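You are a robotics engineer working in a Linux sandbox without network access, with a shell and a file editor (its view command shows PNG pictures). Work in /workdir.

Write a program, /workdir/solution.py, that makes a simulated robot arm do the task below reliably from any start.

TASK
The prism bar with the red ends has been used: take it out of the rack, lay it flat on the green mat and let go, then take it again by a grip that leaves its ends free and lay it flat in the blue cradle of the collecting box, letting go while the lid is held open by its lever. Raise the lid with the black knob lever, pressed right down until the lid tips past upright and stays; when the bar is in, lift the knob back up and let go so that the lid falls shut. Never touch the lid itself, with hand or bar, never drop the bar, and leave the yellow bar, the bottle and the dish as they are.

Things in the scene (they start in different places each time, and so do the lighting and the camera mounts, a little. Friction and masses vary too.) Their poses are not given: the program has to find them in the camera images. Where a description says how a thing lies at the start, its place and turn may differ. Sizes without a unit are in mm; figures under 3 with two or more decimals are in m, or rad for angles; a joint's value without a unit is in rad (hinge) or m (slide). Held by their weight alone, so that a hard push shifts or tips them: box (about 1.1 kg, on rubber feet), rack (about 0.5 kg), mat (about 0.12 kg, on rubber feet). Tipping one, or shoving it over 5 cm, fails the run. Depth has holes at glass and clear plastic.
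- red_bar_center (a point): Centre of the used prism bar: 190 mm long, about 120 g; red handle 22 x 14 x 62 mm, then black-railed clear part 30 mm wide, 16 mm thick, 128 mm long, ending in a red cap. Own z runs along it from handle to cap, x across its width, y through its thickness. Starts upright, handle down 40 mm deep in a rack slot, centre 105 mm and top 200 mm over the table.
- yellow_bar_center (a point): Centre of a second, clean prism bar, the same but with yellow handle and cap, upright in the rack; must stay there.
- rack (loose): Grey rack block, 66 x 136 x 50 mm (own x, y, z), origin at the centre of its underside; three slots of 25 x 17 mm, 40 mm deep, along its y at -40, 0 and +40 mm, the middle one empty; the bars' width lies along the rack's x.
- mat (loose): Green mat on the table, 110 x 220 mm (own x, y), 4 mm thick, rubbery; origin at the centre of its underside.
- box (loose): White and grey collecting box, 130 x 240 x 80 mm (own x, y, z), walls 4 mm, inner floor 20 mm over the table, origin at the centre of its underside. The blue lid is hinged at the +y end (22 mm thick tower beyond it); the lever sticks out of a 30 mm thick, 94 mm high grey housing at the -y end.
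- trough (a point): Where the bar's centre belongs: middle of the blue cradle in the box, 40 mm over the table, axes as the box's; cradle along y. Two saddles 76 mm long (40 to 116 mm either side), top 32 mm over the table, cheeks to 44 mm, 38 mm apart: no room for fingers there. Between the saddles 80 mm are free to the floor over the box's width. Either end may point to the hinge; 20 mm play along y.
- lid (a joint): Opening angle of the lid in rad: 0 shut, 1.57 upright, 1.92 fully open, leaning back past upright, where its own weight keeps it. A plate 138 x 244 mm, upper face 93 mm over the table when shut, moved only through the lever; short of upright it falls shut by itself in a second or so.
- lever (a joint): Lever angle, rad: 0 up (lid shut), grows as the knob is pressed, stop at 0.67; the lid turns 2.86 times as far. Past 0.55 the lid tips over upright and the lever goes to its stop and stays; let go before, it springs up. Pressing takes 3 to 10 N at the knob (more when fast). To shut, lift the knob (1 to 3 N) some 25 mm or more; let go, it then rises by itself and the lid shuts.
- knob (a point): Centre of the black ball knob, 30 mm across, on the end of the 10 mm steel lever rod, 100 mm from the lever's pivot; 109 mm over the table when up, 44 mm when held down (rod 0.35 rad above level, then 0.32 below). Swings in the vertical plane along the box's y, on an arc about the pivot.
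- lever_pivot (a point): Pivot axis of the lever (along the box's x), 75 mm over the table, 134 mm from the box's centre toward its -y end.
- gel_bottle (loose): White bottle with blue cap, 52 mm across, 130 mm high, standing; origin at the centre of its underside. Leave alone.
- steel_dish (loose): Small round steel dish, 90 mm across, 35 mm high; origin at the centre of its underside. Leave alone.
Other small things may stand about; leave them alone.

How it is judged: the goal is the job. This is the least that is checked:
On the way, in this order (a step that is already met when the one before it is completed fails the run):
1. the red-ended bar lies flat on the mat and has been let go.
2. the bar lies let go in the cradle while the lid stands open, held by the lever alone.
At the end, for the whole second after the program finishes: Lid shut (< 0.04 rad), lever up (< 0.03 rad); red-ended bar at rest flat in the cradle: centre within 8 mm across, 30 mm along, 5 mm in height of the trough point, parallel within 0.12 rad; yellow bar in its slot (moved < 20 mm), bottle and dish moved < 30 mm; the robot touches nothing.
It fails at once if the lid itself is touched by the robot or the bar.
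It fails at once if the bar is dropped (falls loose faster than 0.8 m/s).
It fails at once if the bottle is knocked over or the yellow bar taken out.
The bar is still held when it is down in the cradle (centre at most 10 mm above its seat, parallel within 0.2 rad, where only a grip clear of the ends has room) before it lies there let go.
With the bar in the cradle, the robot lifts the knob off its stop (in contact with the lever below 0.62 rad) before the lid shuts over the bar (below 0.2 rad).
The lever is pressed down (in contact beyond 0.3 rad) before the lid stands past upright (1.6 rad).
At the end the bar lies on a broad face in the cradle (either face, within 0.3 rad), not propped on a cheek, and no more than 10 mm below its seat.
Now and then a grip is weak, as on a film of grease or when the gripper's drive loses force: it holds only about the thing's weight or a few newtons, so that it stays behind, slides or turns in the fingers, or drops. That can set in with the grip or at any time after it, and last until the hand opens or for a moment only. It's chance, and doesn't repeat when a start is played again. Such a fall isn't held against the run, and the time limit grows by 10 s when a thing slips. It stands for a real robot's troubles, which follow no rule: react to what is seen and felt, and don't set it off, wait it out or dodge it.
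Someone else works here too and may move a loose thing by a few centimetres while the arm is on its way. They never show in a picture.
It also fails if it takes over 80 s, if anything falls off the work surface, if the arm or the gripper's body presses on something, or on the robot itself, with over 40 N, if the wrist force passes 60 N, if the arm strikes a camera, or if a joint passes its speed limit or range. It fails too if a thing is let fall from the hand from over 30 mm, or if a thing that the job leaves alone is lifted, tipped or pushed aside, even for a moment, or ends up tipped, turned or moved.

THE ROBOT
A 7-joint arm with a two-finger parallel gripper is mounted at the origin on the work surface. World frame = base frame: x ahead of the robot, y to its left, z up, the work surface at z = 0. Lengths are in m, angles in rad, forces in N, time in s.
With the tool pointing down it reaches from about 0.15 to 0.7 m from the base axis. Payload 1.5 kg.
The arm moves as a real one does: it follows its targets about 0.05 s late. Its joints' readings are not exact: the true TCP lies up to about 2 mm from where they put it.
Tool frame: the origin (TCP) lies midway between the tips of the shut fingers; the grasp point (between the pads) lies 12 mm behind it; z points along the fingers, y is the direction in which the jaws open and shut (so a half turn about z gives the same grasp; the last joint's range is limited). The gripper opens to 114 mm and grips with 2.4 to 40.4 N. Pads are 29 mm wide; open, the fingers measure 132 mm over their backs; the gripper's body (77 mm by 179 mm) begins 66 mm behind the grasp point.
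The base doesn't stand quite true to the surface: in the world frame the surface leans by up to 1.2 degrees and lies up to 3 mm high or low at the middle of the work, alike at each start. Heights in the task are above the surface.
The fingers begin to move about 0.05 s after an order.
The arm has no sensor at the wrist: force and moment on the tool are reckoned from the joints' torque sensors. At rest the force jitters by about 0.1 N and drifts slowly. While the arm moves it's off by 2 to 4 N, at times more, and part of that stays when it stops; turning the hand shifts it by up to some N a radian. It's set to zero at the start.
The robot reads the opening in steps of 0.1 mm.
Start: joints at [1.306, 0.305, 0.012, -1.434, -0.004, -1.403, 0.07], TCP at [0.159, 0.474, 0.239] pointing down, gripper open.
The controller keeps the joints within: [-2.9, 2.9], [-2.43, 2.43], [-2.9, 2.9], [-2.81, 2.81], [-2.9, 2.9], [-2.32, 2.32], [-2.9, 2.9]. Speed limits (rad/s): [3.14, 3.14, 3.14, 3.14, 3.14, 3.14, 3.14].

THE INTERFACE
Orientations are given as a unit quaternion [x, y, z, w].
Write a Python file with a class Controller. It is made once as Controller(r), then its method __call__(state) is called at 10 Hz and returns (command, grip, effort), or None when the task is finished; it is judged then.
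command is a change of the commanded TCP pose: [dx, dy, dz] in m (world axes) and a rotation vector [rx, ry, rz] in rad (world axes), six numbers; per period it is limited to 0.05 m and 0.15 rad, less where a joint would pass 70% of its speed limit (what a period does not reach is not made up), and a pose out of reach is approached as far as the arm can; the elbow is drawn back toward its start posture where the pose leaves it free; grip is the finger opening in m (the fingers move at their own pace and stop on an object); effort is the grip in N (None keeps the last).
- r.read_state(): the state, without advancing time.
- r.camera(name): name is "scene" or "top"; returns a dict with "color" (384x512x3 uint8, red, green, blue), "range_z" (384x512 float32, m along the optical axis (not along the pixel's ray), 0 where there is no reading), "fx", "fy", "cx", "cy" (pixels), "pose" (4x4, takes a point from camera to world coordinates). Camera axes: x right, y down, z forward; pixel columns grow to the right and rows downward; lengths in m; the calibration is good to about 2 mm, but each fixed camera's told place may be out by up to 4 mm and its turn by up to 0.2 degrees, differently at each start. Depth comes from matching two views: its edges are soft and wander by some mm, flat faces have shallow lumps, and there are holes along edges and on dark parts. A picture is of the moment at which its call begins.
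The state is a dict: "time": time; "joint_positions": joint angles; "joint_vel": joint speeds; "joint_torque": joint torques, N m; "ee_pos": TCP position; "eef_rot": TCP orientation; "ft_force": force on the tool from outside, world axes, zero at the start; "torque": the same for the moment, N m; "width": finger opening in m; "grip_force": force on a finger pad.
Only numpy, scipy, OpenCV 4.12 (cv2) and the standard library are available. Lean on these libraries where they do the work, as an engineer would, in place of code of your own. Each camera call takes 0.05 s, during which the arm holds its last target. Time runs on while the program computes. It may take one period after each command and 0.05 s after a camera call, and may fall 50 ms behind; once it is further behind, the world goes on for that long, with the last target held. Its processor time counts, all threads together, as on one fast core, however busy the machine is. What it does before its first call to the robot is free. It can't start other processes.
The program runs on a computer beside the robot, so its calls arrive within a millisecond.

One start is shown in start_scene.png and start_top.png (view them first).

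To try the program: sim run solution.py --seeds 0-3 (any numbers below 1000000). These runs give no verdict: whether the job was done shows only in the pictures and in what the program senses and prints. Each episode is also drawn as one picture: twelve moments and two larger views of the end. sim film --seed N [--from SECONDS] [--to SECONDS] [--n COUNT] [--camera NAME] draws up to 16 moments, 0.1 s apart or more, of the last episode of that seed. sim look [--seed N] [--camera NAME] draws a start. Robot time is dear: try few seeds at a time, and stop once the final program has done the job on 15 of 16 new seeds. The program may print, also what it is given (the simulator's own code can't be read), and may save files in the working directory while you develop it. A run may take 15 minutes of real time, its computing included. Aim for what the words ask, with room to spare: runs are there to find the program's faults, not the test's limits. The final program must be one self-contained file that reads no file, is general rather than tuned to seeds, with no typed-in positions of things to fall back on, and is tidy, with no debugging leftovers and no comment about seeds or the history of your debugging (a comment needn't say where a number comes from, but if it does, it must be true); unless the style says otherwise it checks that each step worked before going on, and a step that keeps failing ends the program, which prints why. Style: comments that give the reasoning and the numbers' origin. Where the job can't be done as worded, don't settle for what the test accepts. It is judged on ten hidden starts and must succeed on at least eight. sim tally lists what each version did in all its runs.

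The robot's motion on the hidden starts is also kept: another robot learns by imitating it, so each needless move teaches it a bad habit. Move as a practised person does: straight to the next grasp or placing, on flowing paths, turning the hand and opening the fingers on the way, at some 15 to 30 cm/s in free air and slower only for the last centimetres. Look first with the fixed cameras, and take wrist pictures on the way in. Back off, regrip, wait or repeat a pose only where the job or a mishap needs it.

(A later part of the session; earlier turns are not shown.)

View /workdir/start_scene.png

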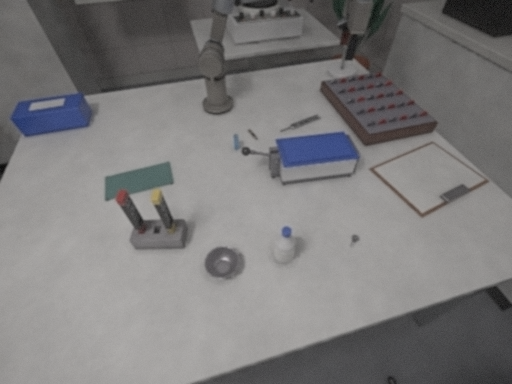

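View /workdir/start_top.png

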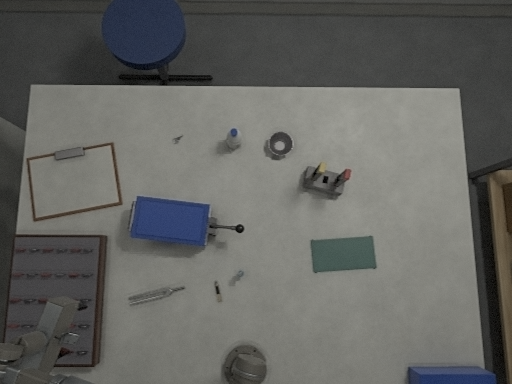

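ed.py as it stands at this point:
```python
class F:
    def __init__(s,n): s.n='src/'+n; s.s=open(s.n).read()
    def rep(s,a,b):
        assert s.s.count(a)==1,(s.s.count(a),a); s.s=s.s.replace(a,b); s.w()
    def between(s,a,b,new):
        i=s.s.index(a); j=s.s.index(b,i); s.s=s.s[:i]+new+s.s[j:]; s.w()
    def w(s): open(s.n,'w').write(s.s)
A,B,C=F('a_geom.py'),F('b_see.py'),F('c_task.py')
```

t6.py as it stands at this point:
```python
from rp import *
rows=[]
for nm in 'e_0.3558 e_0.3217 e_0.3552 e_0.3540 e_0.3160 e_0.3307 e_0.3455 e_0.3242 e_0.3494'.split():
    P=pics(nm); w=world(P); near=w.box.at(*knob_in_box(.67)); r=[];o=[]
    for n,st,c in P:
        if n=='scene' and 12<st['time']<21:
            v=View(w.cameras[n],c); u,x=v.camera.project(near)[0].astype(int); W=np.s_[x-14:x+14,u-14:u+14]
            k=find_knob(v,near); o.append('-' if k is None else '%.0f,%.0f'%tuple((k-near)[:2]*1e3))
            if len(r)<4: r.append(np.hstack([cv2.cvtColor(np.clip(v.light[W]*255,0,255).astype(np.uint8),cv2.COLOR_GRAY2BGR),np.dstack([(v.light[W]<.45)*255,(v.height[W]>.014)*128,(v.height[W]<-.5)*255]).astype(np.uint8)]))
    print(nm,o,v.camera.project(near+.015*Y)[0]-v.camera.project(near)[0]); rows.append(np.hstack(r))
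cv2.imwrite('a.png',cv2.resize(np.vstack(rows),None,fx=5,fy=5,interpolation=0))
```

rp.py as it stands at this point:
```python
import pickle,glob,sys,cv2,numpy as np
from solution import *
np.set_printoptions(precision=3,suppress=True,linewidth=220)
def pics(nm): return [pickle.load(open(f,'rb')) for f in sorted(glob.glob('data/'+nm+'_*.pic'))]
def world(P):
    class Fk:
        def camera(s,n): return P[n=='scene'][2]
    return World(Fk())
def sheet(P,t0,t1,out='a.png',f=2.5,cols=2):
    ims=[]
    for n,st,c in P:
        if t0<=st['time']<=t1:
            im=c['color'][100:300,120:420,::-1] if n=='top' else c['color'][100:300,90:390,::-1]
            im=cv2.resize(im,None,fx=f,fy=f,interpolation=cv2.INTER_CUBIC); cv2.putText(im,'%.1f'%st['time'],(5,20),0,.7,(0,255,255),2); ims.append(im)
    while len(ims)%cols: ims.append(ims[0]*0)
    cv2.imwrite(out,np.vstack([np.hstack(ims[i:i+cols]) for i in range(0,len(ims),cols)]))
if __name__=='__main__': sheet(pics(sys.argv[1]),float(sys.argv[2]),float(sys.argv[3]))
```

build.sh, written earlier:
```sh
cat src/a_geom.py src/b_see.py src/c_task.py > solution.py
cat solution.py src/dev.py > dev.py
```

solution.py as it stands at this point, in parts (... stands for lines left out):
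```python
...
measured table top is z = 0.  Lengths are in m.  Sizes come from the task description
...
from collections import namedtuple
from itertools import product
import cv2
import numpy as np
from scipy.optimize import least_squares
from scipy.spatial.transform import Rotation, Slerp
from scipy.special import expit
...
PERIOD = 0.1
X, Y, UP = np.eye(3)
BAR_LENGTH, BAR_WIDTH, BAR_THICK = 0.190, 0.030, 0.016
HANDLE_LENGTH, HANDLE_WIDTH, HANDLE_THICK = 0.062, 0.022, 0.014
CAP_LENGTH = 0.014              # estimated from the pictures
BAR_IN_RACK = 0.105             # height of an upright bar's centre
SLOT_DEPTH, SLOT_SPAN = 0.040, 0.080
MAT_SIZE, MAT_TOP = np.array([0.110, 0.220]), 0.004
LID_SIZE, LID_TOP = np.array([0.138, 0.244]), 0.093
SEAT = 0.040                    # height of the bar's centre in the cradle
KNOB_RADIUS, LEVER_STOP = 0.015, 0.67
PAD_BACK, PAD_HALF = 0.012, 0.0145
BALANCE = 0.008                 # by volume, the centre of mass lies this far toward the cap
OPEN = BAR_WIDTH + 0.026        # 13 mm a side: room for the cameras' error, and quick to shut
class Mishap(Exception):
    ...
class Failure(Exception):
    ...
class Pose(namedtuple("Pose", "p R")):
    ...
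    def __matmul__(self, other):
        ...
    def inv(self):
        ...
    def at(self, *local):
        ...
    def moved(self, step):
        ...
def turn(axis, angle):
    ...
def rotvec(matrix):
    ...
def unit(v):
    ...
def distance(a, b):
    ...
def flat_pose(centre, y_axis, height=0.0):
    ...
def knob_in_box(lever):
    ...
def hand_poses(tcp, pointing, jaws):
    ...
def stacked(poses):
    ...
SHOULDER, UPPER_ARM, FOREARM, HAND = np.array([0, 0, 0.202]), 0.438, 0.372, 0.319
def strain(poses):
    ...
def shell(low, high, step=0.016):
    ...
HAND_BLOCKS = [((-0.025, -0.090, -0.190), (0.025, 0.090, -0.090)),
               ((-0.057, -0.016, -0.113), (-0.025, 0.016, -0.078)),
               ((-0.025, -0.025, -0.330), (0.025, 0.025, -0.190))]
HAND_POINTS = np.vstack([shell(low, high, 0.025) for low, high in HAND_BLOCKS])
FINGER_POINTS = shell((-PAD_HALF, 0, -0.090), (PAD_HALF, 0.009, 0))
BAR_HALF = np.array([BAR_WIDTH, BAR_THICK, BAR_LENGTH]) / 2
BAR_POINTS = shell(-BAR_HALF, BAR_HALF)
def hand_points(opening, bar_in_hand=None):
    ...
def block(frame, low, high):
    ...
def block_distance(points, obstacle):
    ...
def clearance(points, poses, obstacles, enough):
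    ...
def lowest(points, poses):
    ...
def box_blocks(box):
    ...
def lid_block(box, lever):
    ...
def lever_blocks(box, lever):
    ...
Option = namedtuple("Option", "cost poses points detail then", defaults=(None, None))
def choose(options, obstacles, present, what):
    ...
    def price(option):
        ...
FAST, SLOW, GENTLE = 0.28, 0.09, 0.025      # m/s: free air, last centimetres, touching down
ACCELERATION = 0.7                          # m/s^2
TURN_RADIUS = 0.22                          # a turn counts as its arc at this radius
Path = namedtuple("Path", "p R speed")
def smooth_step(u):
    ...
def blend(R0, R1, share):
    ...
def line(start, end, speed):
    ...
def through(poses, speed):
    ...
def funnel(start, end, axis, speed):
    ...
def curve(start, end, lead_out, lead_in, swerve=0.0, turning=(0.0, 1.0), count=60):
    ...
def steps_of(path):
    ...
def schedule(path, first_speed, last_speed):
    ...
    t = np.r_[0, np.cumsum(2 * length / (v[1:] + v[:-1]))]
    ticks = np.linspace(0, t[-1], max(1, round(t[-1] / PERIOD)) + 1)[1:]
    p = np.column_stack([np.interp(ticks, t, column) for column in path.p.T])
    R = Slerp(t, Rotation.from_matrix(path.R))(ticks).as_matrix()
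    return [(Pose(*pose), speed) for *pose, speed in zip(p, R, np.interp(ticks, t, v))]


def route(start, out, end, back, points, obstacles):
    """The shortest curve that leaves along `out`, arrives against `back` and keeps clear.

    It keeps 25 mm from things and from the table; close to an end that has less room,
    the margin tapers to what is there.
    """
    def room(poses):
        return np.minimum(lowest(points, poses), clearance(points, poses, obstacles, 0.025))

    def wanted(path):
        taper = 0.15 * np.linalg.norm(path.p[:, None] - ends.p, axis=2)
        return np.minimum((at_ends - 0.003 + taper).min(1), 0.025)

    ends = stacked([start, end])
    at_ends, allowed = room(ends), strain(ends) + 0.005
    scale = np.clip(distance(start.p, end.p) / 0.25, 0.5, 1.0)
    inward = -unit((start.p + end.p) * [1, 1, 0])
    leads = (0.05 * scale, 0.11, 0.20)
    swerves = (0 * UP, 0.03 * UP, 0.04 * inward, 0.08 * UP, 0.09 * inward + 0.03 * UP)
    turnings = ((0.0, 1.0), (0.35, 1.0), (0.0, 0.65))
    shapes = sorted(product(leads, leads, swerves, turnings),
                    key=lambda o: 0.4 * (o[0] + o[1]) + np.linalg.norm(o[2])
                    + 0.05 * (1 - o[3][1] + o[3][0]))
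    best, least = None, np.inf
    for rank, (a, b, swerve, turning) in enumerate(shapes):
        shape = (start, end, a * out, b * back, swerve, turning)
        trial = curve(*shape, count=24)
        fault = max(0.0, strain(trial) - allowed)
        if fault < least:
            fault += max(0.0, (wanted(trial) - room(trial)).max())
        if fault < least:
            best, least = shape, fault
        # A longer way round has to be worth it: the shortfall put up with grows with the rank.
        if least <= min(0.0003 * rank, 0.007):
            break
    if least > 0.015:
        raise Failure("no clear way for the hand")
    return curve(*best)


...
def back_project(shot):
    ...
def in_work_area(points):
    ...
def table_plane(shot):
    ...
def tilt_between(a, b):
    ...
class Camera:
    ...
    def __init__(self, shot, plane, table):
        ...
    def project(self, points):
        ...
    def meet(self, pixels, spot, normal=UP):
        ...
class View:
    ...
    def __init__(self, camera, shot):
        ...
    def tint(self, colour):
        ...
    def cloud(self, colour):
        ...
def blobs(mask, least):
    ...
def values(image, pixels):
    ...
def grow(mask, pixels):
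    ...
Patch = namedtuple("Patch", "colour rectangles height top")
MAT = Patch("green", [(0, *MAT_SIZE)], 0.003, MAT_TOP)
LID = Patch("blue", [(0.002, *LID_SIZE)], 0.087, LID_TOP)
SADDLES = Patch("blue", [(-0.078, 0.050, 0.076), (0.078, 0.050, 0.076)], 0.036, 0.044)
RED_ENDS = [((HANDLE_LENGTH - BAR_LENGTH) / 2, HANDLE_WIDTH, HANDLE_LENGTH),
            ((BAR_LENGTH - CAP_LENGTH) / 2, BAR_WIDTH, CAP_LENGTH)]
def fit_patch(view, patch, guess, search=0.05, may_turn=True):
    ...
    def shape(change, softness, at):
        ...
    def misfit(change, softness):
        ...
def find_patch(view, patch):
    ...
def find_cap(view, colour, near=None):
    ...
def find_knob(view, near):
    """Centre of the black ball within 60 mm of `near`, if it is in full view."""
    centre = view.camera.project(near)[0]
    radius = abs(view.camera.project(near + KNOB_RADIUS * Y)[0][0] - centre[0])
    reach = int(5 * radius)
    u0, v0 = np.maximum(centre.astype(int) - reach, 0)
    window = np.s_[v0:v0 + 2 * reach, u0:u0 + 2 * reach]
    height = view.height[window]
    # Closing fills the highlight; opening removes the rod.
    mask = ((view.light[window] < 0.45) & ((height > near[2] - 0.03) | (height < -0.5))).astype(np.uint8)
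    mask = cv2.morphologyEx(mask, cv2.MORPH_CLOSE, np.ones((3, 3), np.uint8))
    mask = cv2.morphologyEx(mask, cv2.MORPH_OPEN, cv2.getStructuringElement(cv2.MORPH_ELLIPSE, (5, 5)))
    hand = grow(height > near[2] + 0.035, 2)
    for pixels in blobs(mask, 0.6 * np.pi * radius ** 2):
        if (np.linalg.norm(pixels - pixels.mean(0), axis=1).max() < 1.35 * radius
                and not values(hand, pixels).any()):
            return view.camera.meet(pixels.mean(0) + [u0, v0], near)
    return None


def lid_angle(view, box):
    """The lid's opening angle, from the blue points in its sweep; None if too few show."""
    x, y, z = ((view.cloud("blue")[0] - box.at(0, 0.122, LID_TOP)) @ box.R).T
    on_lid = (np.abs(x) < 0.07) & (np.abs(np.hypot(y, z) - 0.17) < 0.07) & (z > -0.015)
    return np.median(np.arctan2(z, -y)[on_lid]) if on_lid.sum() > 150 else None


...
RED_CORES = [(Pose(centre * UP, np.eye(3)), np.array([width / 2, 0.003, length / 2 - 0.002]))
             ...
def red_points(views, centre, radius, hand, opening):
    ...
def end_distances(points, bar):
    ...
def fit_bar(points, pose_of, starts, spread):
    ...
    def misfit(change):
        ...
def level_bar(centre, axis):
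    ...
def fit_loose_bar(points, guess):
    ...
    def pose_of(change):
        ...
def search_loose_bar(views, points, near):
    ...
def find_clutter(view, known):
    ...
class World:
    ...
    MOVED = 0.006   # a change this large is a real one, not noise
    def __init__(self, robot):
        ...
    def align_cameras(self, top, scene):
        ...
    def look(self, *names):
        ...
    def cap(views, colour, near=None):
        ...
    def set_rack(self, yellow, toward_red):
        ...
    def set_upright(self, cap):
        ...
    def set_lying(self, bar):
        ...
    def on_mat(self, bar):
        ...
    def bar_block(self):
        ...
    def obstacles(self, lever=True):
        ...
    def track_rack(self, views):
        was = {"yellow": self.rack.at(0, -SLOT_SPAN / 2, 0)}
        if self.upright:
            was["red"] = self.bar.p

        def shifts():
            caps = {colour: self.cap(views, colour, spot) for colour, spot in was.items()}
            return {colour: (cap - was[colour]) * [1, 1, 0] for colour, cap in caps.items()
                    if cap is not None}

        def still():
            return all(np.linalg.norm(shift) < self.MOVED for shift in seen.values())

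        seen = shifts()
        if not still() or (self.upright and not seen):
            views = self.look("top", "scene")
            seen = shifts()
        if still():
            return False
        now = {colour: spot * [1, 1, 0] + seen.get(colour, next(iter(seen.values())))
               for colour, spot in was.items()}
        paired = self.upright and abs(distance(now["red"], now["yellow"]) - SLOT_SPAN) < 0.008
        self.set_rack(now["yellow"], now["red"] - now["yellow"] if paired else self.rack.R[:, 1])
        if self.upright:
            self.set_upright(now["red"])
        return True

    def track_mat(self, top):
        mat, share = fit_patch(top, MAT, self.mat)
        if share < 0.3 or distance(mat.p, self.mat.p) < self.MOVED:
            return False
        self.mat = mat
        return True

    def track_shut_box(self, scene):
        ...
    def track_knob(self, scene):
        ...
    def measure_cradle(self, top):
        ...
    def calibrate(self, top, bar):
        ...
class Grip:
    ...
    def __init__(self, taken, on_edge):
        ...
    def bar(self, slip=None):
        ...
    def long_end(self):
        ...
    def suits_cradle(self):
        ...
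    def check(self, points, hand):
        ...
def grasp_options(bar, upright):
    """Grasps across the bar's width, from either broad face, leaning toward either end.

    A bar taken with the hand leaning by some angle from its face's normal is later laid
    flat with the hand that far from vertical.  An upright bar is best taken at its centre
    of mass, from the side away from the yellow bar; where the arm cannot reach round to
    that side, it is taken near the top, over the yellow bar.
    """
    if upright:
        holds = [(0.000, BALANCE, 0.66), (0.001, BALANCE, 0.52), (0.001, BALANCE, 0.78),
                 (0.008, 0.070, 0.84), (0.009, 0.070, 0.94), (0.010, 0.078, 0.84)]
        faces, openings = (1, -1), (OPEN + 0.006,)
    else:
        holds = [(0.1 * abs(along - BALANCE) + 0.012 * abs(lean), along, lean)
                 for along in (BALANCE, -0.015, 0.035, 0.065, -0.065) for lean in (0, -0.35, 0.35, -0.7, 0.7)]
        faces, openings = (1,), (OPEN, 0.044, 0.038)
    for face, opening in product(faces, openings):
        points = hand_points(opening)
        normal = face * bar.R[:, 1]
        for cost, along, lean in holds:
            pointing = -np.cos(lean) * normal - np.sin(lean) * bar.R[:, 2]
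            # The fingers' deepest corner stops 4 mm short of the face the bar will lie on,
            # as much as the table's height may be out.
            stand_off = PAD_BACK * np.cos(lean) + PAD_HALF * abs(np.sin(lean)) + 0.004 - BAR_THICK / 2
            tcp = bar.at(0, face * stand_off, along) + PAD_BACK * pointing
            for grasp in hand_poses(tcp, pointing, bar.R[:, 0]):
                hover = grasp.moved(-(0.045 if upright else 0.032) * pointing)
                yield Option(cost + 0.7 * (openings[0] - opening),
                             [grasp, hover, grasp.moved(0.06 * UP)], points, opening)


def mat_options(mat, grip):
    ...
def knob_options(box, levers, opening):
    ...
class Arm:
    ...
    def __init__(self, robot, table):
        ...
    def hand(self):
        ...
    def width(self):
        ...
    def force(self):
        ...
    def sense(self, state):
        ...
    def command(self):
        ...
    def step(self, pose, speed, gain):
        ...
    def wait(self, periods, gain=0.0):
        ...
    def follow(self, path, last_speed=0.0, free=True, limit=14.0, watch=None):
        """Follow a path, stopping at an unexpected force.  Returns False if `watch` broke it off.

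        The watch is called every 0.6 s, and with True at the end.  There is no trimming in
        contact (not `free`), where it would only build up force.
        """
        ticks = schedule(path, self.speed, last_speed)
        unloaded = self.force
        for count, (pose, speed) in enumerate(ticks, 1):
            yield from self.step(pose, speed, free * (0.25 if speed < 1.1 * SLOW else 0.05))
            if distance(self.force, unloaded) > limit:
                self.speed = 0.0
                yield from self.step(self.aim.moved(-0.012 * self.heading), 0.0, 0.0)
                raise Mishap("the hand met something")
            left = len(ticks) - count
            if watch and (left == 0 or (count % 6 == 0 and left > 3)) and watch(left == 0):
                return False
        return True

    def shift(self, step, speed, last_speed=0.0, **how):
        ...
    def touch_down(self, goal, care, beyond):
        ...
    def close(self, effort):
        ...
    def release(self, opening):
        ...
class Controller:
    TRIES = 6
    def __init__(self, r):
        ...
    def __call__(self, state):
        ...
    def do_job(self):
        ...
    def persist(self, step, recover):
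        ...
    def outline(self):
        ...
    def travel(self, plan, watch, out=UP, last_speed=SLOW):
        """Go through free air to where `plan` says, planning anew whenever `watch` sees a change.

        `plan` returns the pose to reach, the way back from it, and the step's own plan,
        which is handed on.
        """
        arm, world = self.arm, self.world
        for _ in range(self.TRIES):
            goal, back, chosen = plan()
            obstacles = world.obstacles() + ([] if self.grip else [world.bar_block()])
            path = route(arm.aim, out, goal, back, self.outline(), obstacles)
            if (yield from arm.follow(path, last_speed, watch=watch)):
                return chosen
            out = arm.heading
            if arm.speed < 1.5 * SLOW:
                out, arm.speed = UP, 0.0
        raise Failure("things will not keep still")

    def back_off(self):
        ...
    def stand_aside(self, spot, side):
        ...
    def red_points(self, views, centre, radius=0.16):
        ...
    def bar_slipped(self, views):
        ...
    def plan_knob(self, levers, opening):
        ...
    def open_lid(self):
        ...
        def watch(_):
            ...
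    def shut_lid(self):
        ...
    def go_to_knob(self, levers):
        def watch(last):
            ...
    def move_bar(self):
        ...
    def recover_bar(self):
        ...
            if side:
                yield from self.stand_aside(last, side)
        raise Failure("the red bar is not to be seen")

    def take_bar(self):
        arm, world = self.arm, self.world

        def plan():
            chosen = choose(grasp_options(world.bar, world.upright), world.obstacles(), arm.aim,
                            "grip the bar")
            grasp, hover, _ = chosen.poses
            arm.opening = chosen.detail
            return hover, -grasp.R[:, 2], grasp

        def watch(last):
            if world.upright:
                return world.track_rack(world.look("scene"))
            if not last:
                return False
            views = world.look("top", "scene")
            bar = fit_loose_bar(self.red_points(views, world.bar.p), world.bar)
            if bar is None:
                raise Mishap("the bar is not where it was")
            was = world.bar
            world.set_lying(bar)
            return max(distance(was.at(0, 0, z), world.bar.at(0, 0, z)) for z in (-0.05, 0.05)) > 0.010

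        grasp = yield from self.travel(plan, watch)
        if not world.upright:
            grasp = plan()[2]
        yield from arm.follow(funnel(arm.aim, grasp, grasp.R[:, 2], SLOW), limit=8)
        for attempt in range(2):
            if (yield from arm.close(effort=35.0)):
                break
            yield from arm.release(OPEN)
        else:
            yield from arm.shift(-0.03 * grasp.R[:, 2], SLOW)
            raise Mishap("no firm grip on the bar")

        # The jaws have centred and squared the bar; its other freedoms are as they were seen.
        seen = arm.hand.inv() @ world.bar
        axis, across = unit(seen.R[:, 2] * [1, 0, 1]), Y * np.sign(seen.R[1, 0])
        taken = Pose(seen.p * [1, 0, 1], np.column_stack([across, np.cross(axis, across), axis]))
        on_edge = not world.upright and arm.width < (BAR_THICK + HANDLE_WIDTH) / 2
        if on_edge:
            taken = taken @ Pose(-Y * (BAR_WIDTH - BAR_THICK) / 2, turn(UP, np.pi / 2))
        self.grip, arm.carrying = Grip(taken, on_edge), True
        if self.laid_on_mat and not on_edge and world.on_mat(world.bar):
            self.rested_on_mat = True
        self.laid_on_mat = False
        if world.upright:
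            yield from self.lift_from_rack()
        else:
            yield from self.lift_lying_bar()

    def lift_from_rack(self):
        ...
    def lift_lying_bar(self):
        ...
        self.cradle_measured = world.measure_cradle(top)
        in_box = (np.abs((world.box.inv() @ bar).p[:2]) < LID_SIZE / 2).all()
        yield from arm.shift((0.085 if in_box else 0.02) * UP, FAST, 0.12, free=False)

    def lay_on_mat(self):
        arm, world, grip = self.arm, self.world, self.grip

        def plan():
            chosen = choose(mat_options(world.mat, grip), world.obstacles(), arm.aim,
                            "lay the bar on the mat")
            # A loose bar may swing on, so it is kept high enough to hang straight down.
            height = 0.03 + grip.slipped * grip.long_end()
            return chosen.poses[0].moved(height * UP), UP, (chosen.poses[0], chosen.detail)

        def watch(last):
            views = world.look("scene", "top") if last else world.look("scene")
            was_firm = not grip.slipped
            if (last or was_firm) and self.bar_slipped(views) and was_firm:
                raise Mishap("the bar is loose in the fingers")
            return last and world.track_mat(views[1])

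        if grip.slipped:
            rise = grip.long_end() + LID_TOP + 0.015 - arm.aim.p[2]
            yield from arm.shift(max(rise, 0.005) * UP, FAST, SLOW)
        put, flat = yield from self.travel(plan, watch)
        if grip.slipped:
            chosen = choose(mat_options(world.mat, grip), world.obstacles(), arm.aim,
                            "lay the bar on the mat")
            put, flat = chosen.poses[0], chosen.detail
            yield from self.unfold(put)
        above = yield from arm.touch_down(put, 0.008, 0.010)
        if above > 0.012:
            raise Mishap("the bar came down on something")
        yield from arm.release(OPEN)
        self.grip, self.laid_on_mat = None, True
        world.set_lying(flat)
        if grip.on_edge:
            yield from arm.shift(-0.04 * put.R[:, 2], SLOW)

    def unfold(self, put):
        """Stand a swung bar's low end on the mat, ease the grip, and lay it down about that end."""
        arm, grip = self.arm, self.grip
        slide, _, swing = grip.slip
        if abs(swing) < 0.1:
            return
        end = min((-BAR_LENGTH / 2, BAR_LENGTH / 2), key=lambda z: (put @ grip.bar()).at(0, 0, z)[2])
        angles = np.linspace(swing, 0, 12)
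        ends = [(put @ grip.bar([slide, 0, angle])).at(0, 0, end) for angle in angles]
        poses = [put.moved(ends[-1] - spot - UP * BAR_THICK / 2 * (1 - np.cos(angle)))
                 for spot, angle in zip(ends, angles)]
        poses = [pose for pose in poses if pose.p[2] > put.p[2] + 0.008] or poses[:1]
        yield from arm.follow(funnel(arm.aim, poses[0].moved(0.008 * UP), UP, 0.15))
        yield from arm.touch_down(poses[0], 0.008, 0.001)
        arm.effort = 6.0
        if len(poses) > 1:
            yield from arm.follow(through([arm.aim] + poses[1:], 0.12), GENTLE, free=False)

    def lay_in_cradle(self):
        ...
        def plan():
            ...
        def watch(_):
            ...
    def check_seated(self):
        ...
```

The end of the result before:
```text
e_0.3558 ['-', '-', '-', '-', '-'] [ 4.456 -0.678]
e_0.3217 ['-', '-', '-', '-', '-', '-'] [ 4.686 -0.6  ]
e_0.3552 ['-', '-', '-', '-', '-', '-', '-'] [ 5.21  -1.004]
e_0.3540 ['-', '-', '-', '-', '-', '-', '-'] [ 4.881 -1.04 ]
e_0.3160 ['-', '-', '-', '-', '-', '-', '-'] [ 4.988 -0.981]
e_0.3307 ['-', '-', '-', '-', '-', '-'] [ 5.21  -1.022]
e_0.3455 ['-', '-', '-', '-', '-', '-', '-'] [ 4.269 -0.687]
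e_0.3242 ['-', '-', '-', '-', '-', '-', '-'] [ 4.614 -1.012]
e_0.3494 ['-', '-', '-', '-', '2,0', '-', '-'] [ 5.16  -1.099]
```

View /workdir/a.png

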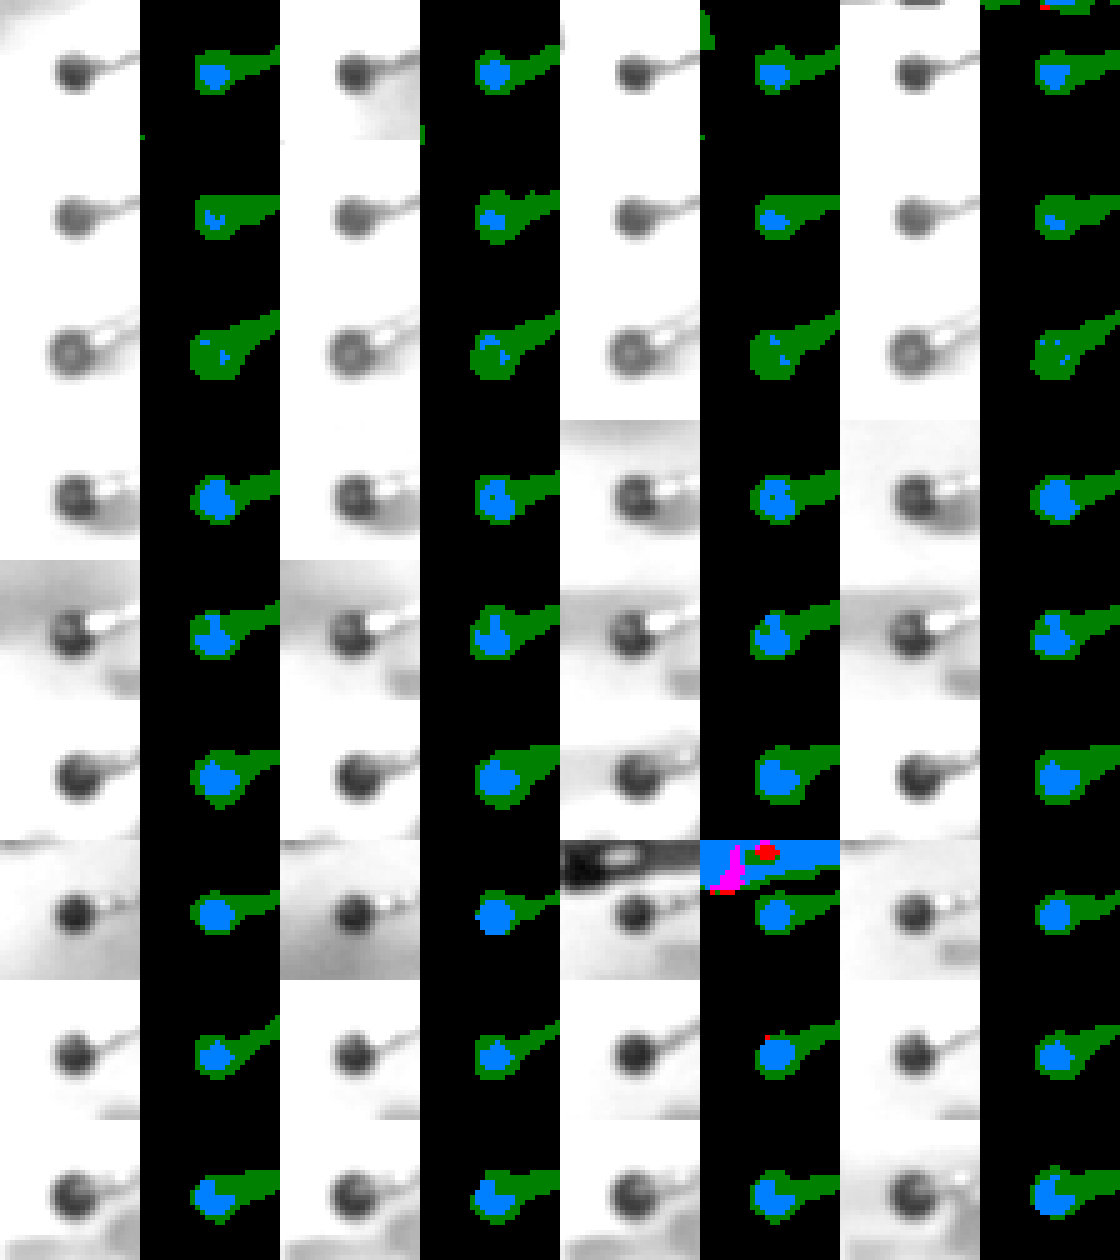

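```bash
cd /workdir; python3 - <<'E'
from ed import *
B.between("    height = view.height[window]\n    # Closing","def lid_angle",'''    height = view.height[window]
    # Glare can turn the ball grey, so look for a raised darker disc with a clear ring round it.
    dark = (view.light[window] < 0.72) & ((height > near[2] - 0.03) | (height < -0.5))
    span = np.hypot(*np.mgrid[-9:10, -9:10])
    disc, ring = span < 0.9 * radius, (span > 1.1 * radius) & (span < 1.6 * radius)
    match = cv2.filter2D(dark.astype(np.float32), -1, disc / disc.sum() - ring / ring.sum())
    match[grow(height > near[2] + 0.03, int(1.6 * radius))] = 0     # next to something taller
    if match.max() < 0.65:
        return None
    peak = blobs(match > 0.9 * match.max(), 1)[0].mean(0)
    return view.camera.meet(peak + [u0, v0], near)


''')
A.rep('''def route(start, out, end, back, points, obstacles):''','''def bent(path, end):
    """The path, eased over to finish at `end`."""
    share = smooth_step(np.linspace(0, 1, len(path.p)))
    return Path(path.p + np.outer(share, end.p - path.p[-1]),
                blend(np.eye(3), end.R @ path.R[-1].T, share) @ path.R, path.speed)


def route(start, out, end, back, points, obstacles, rest=None):''')
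A.rep('''    the margin tapers to what is there.
''','''    the margin tapers to what is there.  If the goal of a move under way has shifted a
    little, the `rest` of that move is bent to it, which spares the bar a jerk.
''')
A.rep('''    def wanted(path):
        taper = 0.15 * np.linalg.norm(path.p[:, None] - ends.p, axis=2)
        return np.minimum((at_ends - 0.003 + taper).min(1), 0.025)
''','''    def shortfall(path):
        taper = 0.15 * np.linalg.norm(path.p[:, None] - ends.p, axis=2)
        wanted = np.minimum((at_ends - 0.003 + taper).min(1), 0.025)
        return max(0.0, (wanted - room(path)).max()) + max(0.0, strain(path) - allowed)
''')
A.rep('''    scale = np.clip''','''    if rest is not None and len(rest.p) > 3 and distance(rest.p[-1], end.p) < 0.06:
        if np.linalg.norm(rotvec(end.R @ rest.R[-1].T)) < 0.4 and shortfall(bent(rest, end)) < 0.007:
            return bent(rest, end)
    scale = np.clip''')
A.between("        trial = curve(*shape, count=24)","        if fault < least:\n            best","        fault = shortfall(curve(*shape, count=24))\n")
C.rep('''Returns False if `watch` broke it off.

        The watch is called every 0.6 s, and with True at the end.  There is no trimming in
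        contact (not `free`), where it would only build up force.''','''

        `watch` is called every 0.6 s, and with True at the end; if it breaks the move off,
        the rest of the path is returned.  There is no trimming in contact (not `free`),
        where it would only build up force.''')
C.rep("force.  \n","force.\n")
C.rep('''                return False
        return True

    def shift''','''                return through([pose for pose, _ in ticks[count - 1:]], FAST)
        return None

    def shift''')
C.between("        for _ in range(self.TRIES):\n            goal, back","            out = arm.heading",'''        rest = None
        for _ in range(self.TRIES):
            goal, back, chosen = plan()
            obstacles = world.obstacles() + ([] if self.grip else [world.bar_block()])
            path = route(arm.aim, out, goal, back, self.outline(), obstacles, rest)
            rest = yield from arm.follow(path, last_speed, watch=watch)
            if rest is None:
                return chosen
''')
C.rep("            if arm.speed < 1.5 * SLOW:\n                out, arm.speed = UP, 0.0","            if len(rest.p) == 1:\n                out, arm.speed = 0 * UP, 0.0")
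C.rep('''                 (0.008, 0.070, 0.84), (0.009, 0.070, 0.94), (0.010, 0.078, 0.84)]
        faces, openings = (1, -1), (OPEN + 0.006,)''','''                 (0.005, 0.062, 0.94), (0.012, 0.070, 0.94), (0.014, 0.078, 0.84)]
        faces, openings, short = (1, -1), (OPEN + 0.006,), 0.001''')
C.rep("faces, openings = (1,), (OPEN, 0.044, 0.038)","faces, openings, short = (1,), (OPEN, 0.044, 0.038), 0.004")
C.between("            # The fingers' deepest corner","            tcp = bar.at","            stand_off = PAD_BACK * np.cos(lean) + PAD_HALF * abs(np.sin(lean)) + short - BAR_THICK / 2\n")
C.rep('''over the yellow bar.
    """''','''over the yellow bar.

    The fingers' deepest corner stops short of the bar's far face: barely for an upright
    bar, to hold against its weight's moment, and for a lying one by the 4 mm that the
    table's height may be out.
    """''')
C.rep("arm.close(effort=35.0)","arm.close(effort=40.0)")
C.rep("for attempt in range(2):","for _ in range(2):")
C.between('''        def plan():
            chosen = choose(mat_options''','''        above = yield from arm.touch_down(put, 0.008''','''        def plan():
            chosen = choose(mat_options(world.mat, grip), world.obstacles(), arm.aim,
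                            "lay the bar on the mat")
            # A loose bar may swing on, so it is kept high enough to hang straight down.
            return chosen.poses[0].moved((0.035 + loose * grip.long_end()) * UP), UP, chosen

        def watch(last):
            views = world.look("scene", "top") if last else world.look("scene")
            # A bar that merely sags is flattened by the mat.
            if self.bar_slipped(views) and not (last or loose) and abs(grip.slip[2]) > 0.2:
                raise Mishap("the bar swings in the fingers")
            return world.track_mat(views[-1])

        loose = abs(grip.slip[2]) > 0.2
        if loose:
            rise = grip.long_end() + LID_TOP + 0.015 - arm.aim.p[2]
            yield from arm.shift(max(rise, 0.005) * UP, FAST, SLOW)
        chosen = yield from self.travel(plan, watch)
        if grip.slipped:
            chosen = plan()[2]
            yield from self.unfold(chosen.poses[0])
        put, flat = chosen.poses[0], chosen.detail
''')
C.rep('''        poses = [pose for pose in poses if pose.p[2] > put.p[2] + 0.008] or poses[:1]
        yield from arm.follow(funnel(arm.aim, poses[0].moved(0.008 * UP), UP, 0.15))
        yield from arm.touch_down(poses[0], 0.008, 0.001)
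        arm.effort = 6.0
        if len(poses) > 1:
            yield from arm.follow(through([arm.aim] + poses[1:], 0.12), GENTLE, free=False)
''','''        if arm.aim.p[2] > poses[0].p[2] + 0.005:
            yield from arm.follow(funnel(arm.aim, poses[0].moved(0.004 * UP), UP, 0.15), GENTLE)
        arm.effort = 8.0    # still holds its 1.2 N several times over, but lets it turn
        poses = [pose for pose in poses if put.p[2] + 0.008 < pose.p[2] < arm.aim.p[2]]
        if poses:
            yield from arm.follow(through([arm.aim] + poses, 0.12), GENTLE, free=False)
''')
B.rep("if share < 0.3 or distance(mat.p, self.mat.p) < self.MOVED:","if share < 0.3 or distance(mat.p, self.mat.p) < 1.5 * self.MOVED:")
B.rep('''def track_mat(self, top):
        mat, share = fit_patch(top,''','''def track_mat(self, view):
        mat, share = fit_patch(view,''')
E
sh build.sh; python3 t6.py; OMP_NUM_THREADS=1 python3 t5.py | cut -d' ' -f1,6-
cat > t7.py <<'E'
from rp import *
for f in sorted(glob.glob('data/e_*.pkl')):
    P=pics(f[5:-4]); w=world(P); o=[]
    tops=[c for n,st,c in P if n=='top']; m,_=fit_patch(View(w.cameras['top'],tops[-1]),MAT,w.mat)
    for n,st,c in P:
        if 7.5<st['time']<11.5:
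            a,s=fit_patch(View(w.cameras[n],c),MAT,w.mat); o.append(n[0]+('-' if a is None else '%.0f(%.1f)'%(distance(a.p,m.p)*1e3,s)))
    print(f,o)
E
python3 t7.py
```

```text
e_0.3558 ['-1,2', '1,2', '1,1', '-1,2', '1,3'] [ 4.456 -0.678]
e_0.3217 ['0,1', '2,0', '2,0', '2,-1', '1,1', '-'] [ 4.686 -0.6  ]
e_0.3552 ['-2,-0', '-1,0', '-2,-0', '-1,0', '-2,-0', '-1,0', '-'] [ 5.21  -1.004]
e_0.3540 ['3,1', '3,2', '3,1', '3,1', '3,2', '3,1', '-'] [ 4.881 -1.04 ]
e_0.3160 ['1,-1', '1,0', '4,-1', '2,-0', '1,-2', '1,-2', '-'] [ 4.988 -0.981]
e_0.3307 ['1,2', '2,1', '0,1', '2,2', '1,2', '-'] [ 5.21  -1.022]
e_0.3455 ['2,1', '2,1', '4,-1', '1,-0', '4,1', '1,3', '-'] [ 4.269 -0.687]
e_0.3242 ['-1,-0', '-1,-0', '0,3', '-1,-0', '-1,-0', '-0,-0', '-'] [ 4.614 -1.012]
e_0.3494 ['2,0', '3,1', '-0,1', '-0,1', '-0,1', '2,0', '-'] [ 5.16  -1.099]
0 grasp c0.000 clr 40 mat c0.000 clr 40 turn 1.6 re c0.000 bottle 25 [(29,(1.0),0),(26,(1.1),0),(16,(1.1),0),(13,(1.8),0),(14,(1.1),0),(20,(1.2),0)] [2, 2, 2, 17, 3, 8, 3, 8, 9]
1 grasp c0.000 clr 40 mat c0.000 clr 40 turn 1.6 re c0.000 bottle 40 [(29,(1.0),0),(21,(1.5),0),(16,(1.1),0),(13,(1.8),0),(14,(1.0),0),(14,(1.2),0)] [2, 2, 67, 18, 2, 8, 2, 3, 9]
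2 grasp c0.000 clr 40 mat c0.000 clr 40 turn 1.6 re c0.000 bottle 40 [(29,(1.0),0),(26,(1.1),0),(16,(1.2),0),(13,(1.8),0),(14,(1.1),0),(20,(1.2),0)] [3, 2, 3, 17, 9, 7, 3, 9, 7]
3 grasp c0.000 clr 40 mat c0.000 clr 29 turn 1.6 re c0.000 bottle 40 [(29,(1.0),0),(26,(1.1),0),(16,(1.1),0),(13,(1.8),0),(14,(1.1),0),(20,(1.2),0)] [2, 2, 2, 18, 7, 8, 3, 10, 8]
4 grasp c0.000 clr 40 mat c0.000 clr 20 turn 1.6 re c0.000 bottle 40 [(29,(1.0),0),(20,(1.5),0),(16,(1.4),0),(13,(1.8),0),(14,(1.1),0),(20,(1.2),0)] [3, 2, 75, 18, 27, 9, 3, 35, 9]
5 grasp c0.000 clr 40 mat c0.002 clr 39 turn 1.6 re c0.000 bottle 40 [(29,(1.0),0),(26,(1.1),0),(16,(1.4),0),(13,(1.8),0),(14,(1.0),0),(20,(1.2),0)] [2, 2, 2, 20, 33, 8, 3, 13, 7]
6 grasp c0.000 clr 40 mat c0.000 clr 40 turn 1.6 re c0.000 bottle 40 [(29,(1.0),0),(26,(1.1),0),(16,(1.1),0),(13,(1.8),0),(14,(1.1),0),(20,(1.2),0)] [2, 2, 2, 16, 3, 7, 2, 7, 7]
7 grasp c0.000 clr 40 mat c0.000 clr 22 turn 1.6 re c0.000 bottle 40 [(29,(1.0),0),(19,(1.7),0),(16,(1.1),0),(13,(1.8),0),(14,(1.1),0),(20,(1.2),0)] [3, 3, 92, 18, 2, 7, 3, 25, 8]
8 grasp c0.000 clr 40 mat c0.000 clr 40 turn 1.6 re c0.000 bottle 40 [(29,(1.0),0),(26,(1.1),0),(16,(1.2),0),(13,(1.8),0),(14,(1.1),0),(20,(1.2),0)] [2, 2, 2, 17, 10, 7, 3, 12, 7]
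9 grasp c0.000 clr 40 mat c0.000 clr 35 turn 1.6 re c0.000 bottle 40 [(29,(1.0),0),(26,(1.1),0),(16,(1.2),0),(13,(1.8),0),(14,(1.0),0),(20,(1.2),0)] [3, 2, 3, 20, 14, 7, 2, 3, 8]
10 grasp c0.005 clr 15 mat c0.000 clr 40 turn 1.6 re c0.000 bottle 40 [(29,(1.0),0),(19,(1.3),0),(16,(1.1),0),(13,(1.4),0),(14,(1.1),0),(20,(1.2),0)] [3, 4, 25, 21, 9, 9, 3, 9, 8]
11 grasp c0.005 clr 15 mat c0.002 clr 40 turn 1.6 re c0.000 bottle 40 [(29,(1.0),0),(19,(1.2),0),(16,(1.1),0),(13,(1.4),0),(14,(1.1),0),(20,(1.2),0)] [2, 3, 24, 21, 7, 9, 3, 8, 8]
12 grasp c0.005 clr 15 mat c0.000 clr 40 turn 1.6 re c0.000 bottle 40 [(29,(1.0),0),(18,(1.2),0),(16,(1.1),0),(13,(1.4),0),(14,(1.1),0),(20,(1.2),0)] [3, 4, 20, 18, 7, 7, 3, 7, 7]
13 grasp c0.000 clr 40 mat c0.000 clr 40 turn 1.6 re c0.000 bottle 40 [(29,(1.0),0),(26,(2.3),0),(16,(1.1),0),(13,(1.8),0),(14,(1.1),0),(18,(1.2),0)] [3, 3, 149, 17, 3, 7, 3, 64, 9]
14 grasp c0.005 clr 15 mat c0.000 clr 40 turn 1.6 re c0.000 bottle 40 [(29,(1.0),0),(17,(1.4),0),(16,(1.1),0),(13,(1.4),0),(14,(1.1),0),(20,(1.2),0)] [2, 5, 25, 21, 9, 9, 3, 62, 7]
15 grasp c0.005 clr 15 mat c0.000 clr 40 turn 1.6 re c0.000 bottle 40 [(29,(1.0),0),(19,(1.3),0),(16,(1.1),2),(13,(1.4),0),(14,(1.1),0),(20,(1.2),0)] [3, 4, 23, 19, 8, 8, 3, 8, 8]
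16 grasp c0.005 clr 15 mat c0.000 clr 40 turn 1.6 re c0.000 bottle 40 [(29,(1.0),0),(19,(1.4),0),(16,(1.1),0),(13,(1.4),0),(14,(1.1),0),(20,(1.2),0)] [3, 5, 24, 20, 8, 8, 3, 8, 8]
17 grasp c0.005 clr 15 mat c0.000 clr 40 turn 1.6 re c0.000 bottle 40 [(29,(1.0),0),(18,(1.5),0),(16,(1.1),0),(13,(1.4),0),(14,(1.1),0),(20,(1.2),0)] [3, 5, 24, 21, 9, 8, 2, 66, 7]
18 grasp c0.005 clr 15 mat c0.000 clr 40 turn 1.6 re c0.000 bottle 40 [(29,(1.0),0),(18,(1.4),0),(16,(1.1),0),(13,(1.4),0),(14,(1.1),0),(20,(1.2),0)] [2, 5, 21, 18, 8, 9, 3, 8, 7]
19 grasp c0.005 clr 15 mat c0.000 clr 40 turn 1.6 re c0.000 bottle 40 [(29,(1.0),0),(20,(1.3),0),(16,(1.1),0),(13,(1.4),0),(14,(1.1),0),(20,(1.2),0)] [3, 5, 24, 19, 7, 8, 3, 9, 9]
20 grasp c0.000 clr 40 mat c0.000 clr 40 turn 1.6 re c0.000 bottle 40 [(29,(1.0),0),(26,(1.1),0),(16,(1.1),0),(13,(1.8),0),(14,(1.1),0),(20,(1.2),0)] [2, 2, 2, 19, 3, 9, 3, 8, 9]
21 grasp c0.005 clr 15 mat c0.000 clr 40 turn 1.6 re c0.000 bottle 40 [(29,(1.0),0),(17,(1.2),0),(16,(1.1),0),(13,(1.4),0),(14,(1.0),0),(20,(1.2),0)] [3, 5, 19, 22, 9, 9, 3, 3, 9]
22 grasp c0.001 clr 40 mat c0.002 clr 40 turn 1.6 re c0.000 bottle 40 [(29,(1.0),0),(23,(1.1),5),(16,(1.1),0),(11,(1.8),0),(14,(1.1),0),(20,(1.2),0)] [3, 5, 3, 20, 15, 9, 3, 7, 6]
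23 grasp c0.000 clr 40 mat c0.002 clr 25 turn 1.6 re c0.000 bottle 36 [(29,(1.0),0),(22,(1.7),1),(16,(1.2),0),(13,(1.8),0),(14,(1.1),0),(20,(1.2),0)] [3, 3, 60, 19, 9, 7, 3, 10, 7]
data/e_0.3160.pkl ['t0(1.0)', 's2(0.8)', 's2(0.9)', 's3(0.9)', 's1(0.7)', 't0(0.6)']
data/e_0.3217.pkl ['t1(1.0)', 's0(0.7)', 's1(0.7)', 's2(0.6)', 's2(0.5)', 't1(0.7)']
data/e_0.3242.pkl ['t0(1.0)', 's2(0.8)', 's2(0.6)', 's3(0.7)', 's2(0.8)', 't2(0.5)']
data/e_0.3307.pkl ['t0(1.0)', 's3(0.1)', 's1(0.6)', 's1(0.7)', 's1(0.7)', 't0(0.6)']
data/e_0.3353.pkl ['t1(0.4)', 's3(0.9)', 's4(0.9)', 's5(0.9)', 's5(0.6)', 't1(0.3)']
data/e_0.3396.pkl ['t0(1.0)', 's3(0.6)', 's2(0.7)', 's2(0.8)', 's3(0.8)', 't1(0.7)']
data/e_0.3455.pkl ['t0(1.0)', 's2(0.6)', 's1(0.6)', 's1(0.8)', 's1(0.5)', 't1(0.6)']
data/e_0.3494.pkl ['t1(1.0)', 's3(0.6)', 's2(0.7)', 's2(0.7)', 's2(0.8)', 't1(0.6)']
data/e_0.3540.pkl ['t0(1.0)', 's2(0.8)', 's1(0.7)', 's1(0.7)', 's1(0.7)', 't1(0.6)']
data/e_0.3552.pkl ['t0(1.0)', 's2(0.8)', 's2(0.8)', 's2(0.9)', 's2(0.6)', 't0(0.6)']
data/e_0.3558.pkl ['t35(1.0)', 's35(0.7)', 's36(0.7)', 's2(0.9)', 's1(0.9)', 't1(0.7)', 's3(0.6)', 't1(0.7)']
```

```bash
cd /workdir; cat > src/fault.py <<'E'

_D=Controller
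class Controller(_D):
    n=0; phase=0; fake=False
    def __call__(s,st):
        if s.fake: st=dict(st,grip_force=s.arm.effort)
        return super().__call__(st)
    def tamper(s,tag,st,out):
        c,g,e=out; kind,key,delay=MODE
        if s.phase==0 and key in tag:
            s.n+=1
            if s.n>delay: s.phase=1; s.n=0; print('inject',MODE,'%.1f'%st['time'])
        if s.phase==1:
            s.n+=1; s.fake=True
            if g>0.02 and s.n>1: s.phase=2; s.fake=False
            elif kind=='weak': e=2.4
            elif kind=='loose': g=0.033
            elif kind=='drop':
                g=0.038
                if s.n>3: s.phase=2; s.fake=False
            elif kind=='blip':
                g=0.031
                if s.n>1: s.phase=2; s.fake=False
            elif kind=='off':
                s.world.box=s.world.box.moved(.007*X); s.phase=2; s.fake=False
        return c,g,e
E
cat > ft.sh <<'E'
# usage: ft.sh seed kind key delay
(cat solution.py src/dev.py; echo "MODE=('$2','$3',$4)"; cat src/fault.py) > fault_$1.py; sim run fault_$1.py --seeds $1; rm fault_$1.py
E
sh ft.sh 15 weak lift_from_rack 0; sh ft.sh 2 loose lift_from_rack 0; sh ft.sh 16 drop lay_on_mat/travel 5; sh ft.sh 3 drop lay_in_cradle/travel 8
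```

```text
seed 15: ran (27.92 s, 0.07 s of it while the program computed)
  peaks (forces smoothed over 0.04 s; joint_speed as a share of its limit): {'wrist_N': 10.09, 'joint_speed': 0.62}
  printed:
    /workdir/data/e_0.3540
    inject ('weak', 'lift_from_rack', 0) 7.8
    9.6 s: the bar has slid 2 mm and swung -0.58 rad in the fingers
    9.6 s, move_bar: the bar swings in the fingers
    11.1 s: the bar has slid -7 mm and swung -1.22 rad in the fingers
    Done: the bar is in the cradle and the lid is shut.
seed 15 drawn, picture: /workdir/pics/film_45_15.png
1 run
seed 2: ran (32.63 s, 0.08 s of it while the program computed)
  peaks (forces smoothed over 0.04 s; joint_speed as a share of its limit): {'wrist_N': 7.22, 'joint_speed': 0.62}; upsets: ['mat was moved 19 mm at 3.5 s']
  printed:
    /workdir/data/e_0.3230
    inject ('loose', 'lift_from_rack', 0) 7.3
    7.8 s: the bar has slid 74 mm and swung -0.01 rad in the fingers
    8.5 s: the bar has slid -60 mm and swung -0.40 rad in the fingers
    8.5 s, move_bar: the bar swings in the fingers
    9.9 s: the bar has slid -33 mm and swung -0.75 rad in the fingers
    10.7 s: the bar has slid 0 mm and swung -0.25 rad in the fingers
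    14.1 s, move_bar: the bar is not where it was
    20.2 s: the bar has slid 3 mm and swung 0.10 rad in the fingers
    Done: the bar is in the cradle and the lid is shut.
seed 2 drawn, picture: /workdir/pics/film_46_2.png
1 run
seed 16: ran (14.04 s, 0.09 s of it while the program computed)
  peaks (forces smoothed over 0.04 s; joint_speed as a share of its limit): {'wrist_N': 8.28, 'joint_speed': 0.49}; upsets: ['mat was moved 20 mm at 6.5 s']
  printed:
    /workdir/data/e_0.3160
    inject ('drop', 'lay_on_mat/travel', 5) 8.8
    9.4 s: the bar has slid -30 mm and swung -1.07 rad in the fingers
    9.4 s, move_bar: the bar swings in the fingers
    9.7 s, move_bar: the bar has left the fingers
    Giving up: no room or reach to lay the bar on the mat
seed 16 drawn, picture: /workdir/pics/film_47_16.png
1 run
seed 3: ran (23.52 s, 0.07 s of it while the program computed)
  peaks (forces smoothed over 0.04 s; joint_speed as a share of its limit): {'wrist_N': 8.73, 'joint_speed': 0.48}; upsets: ['mat was moved 25 mm at 2.5 s']
  printed:
    /workdir/data/e_0.3520
    inject ('drop', 'lay_in_cradle/travel', 8) 14.0
    14.9 s, move_bar: the bar has left the fingers
    19.5 s, move_bar: no firm grip on the bar
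    Giving up: no room or reach to lay the bar on the mat
seed 3 drawn, picture: /workdir/pics/film_48_3.png
1 run
```

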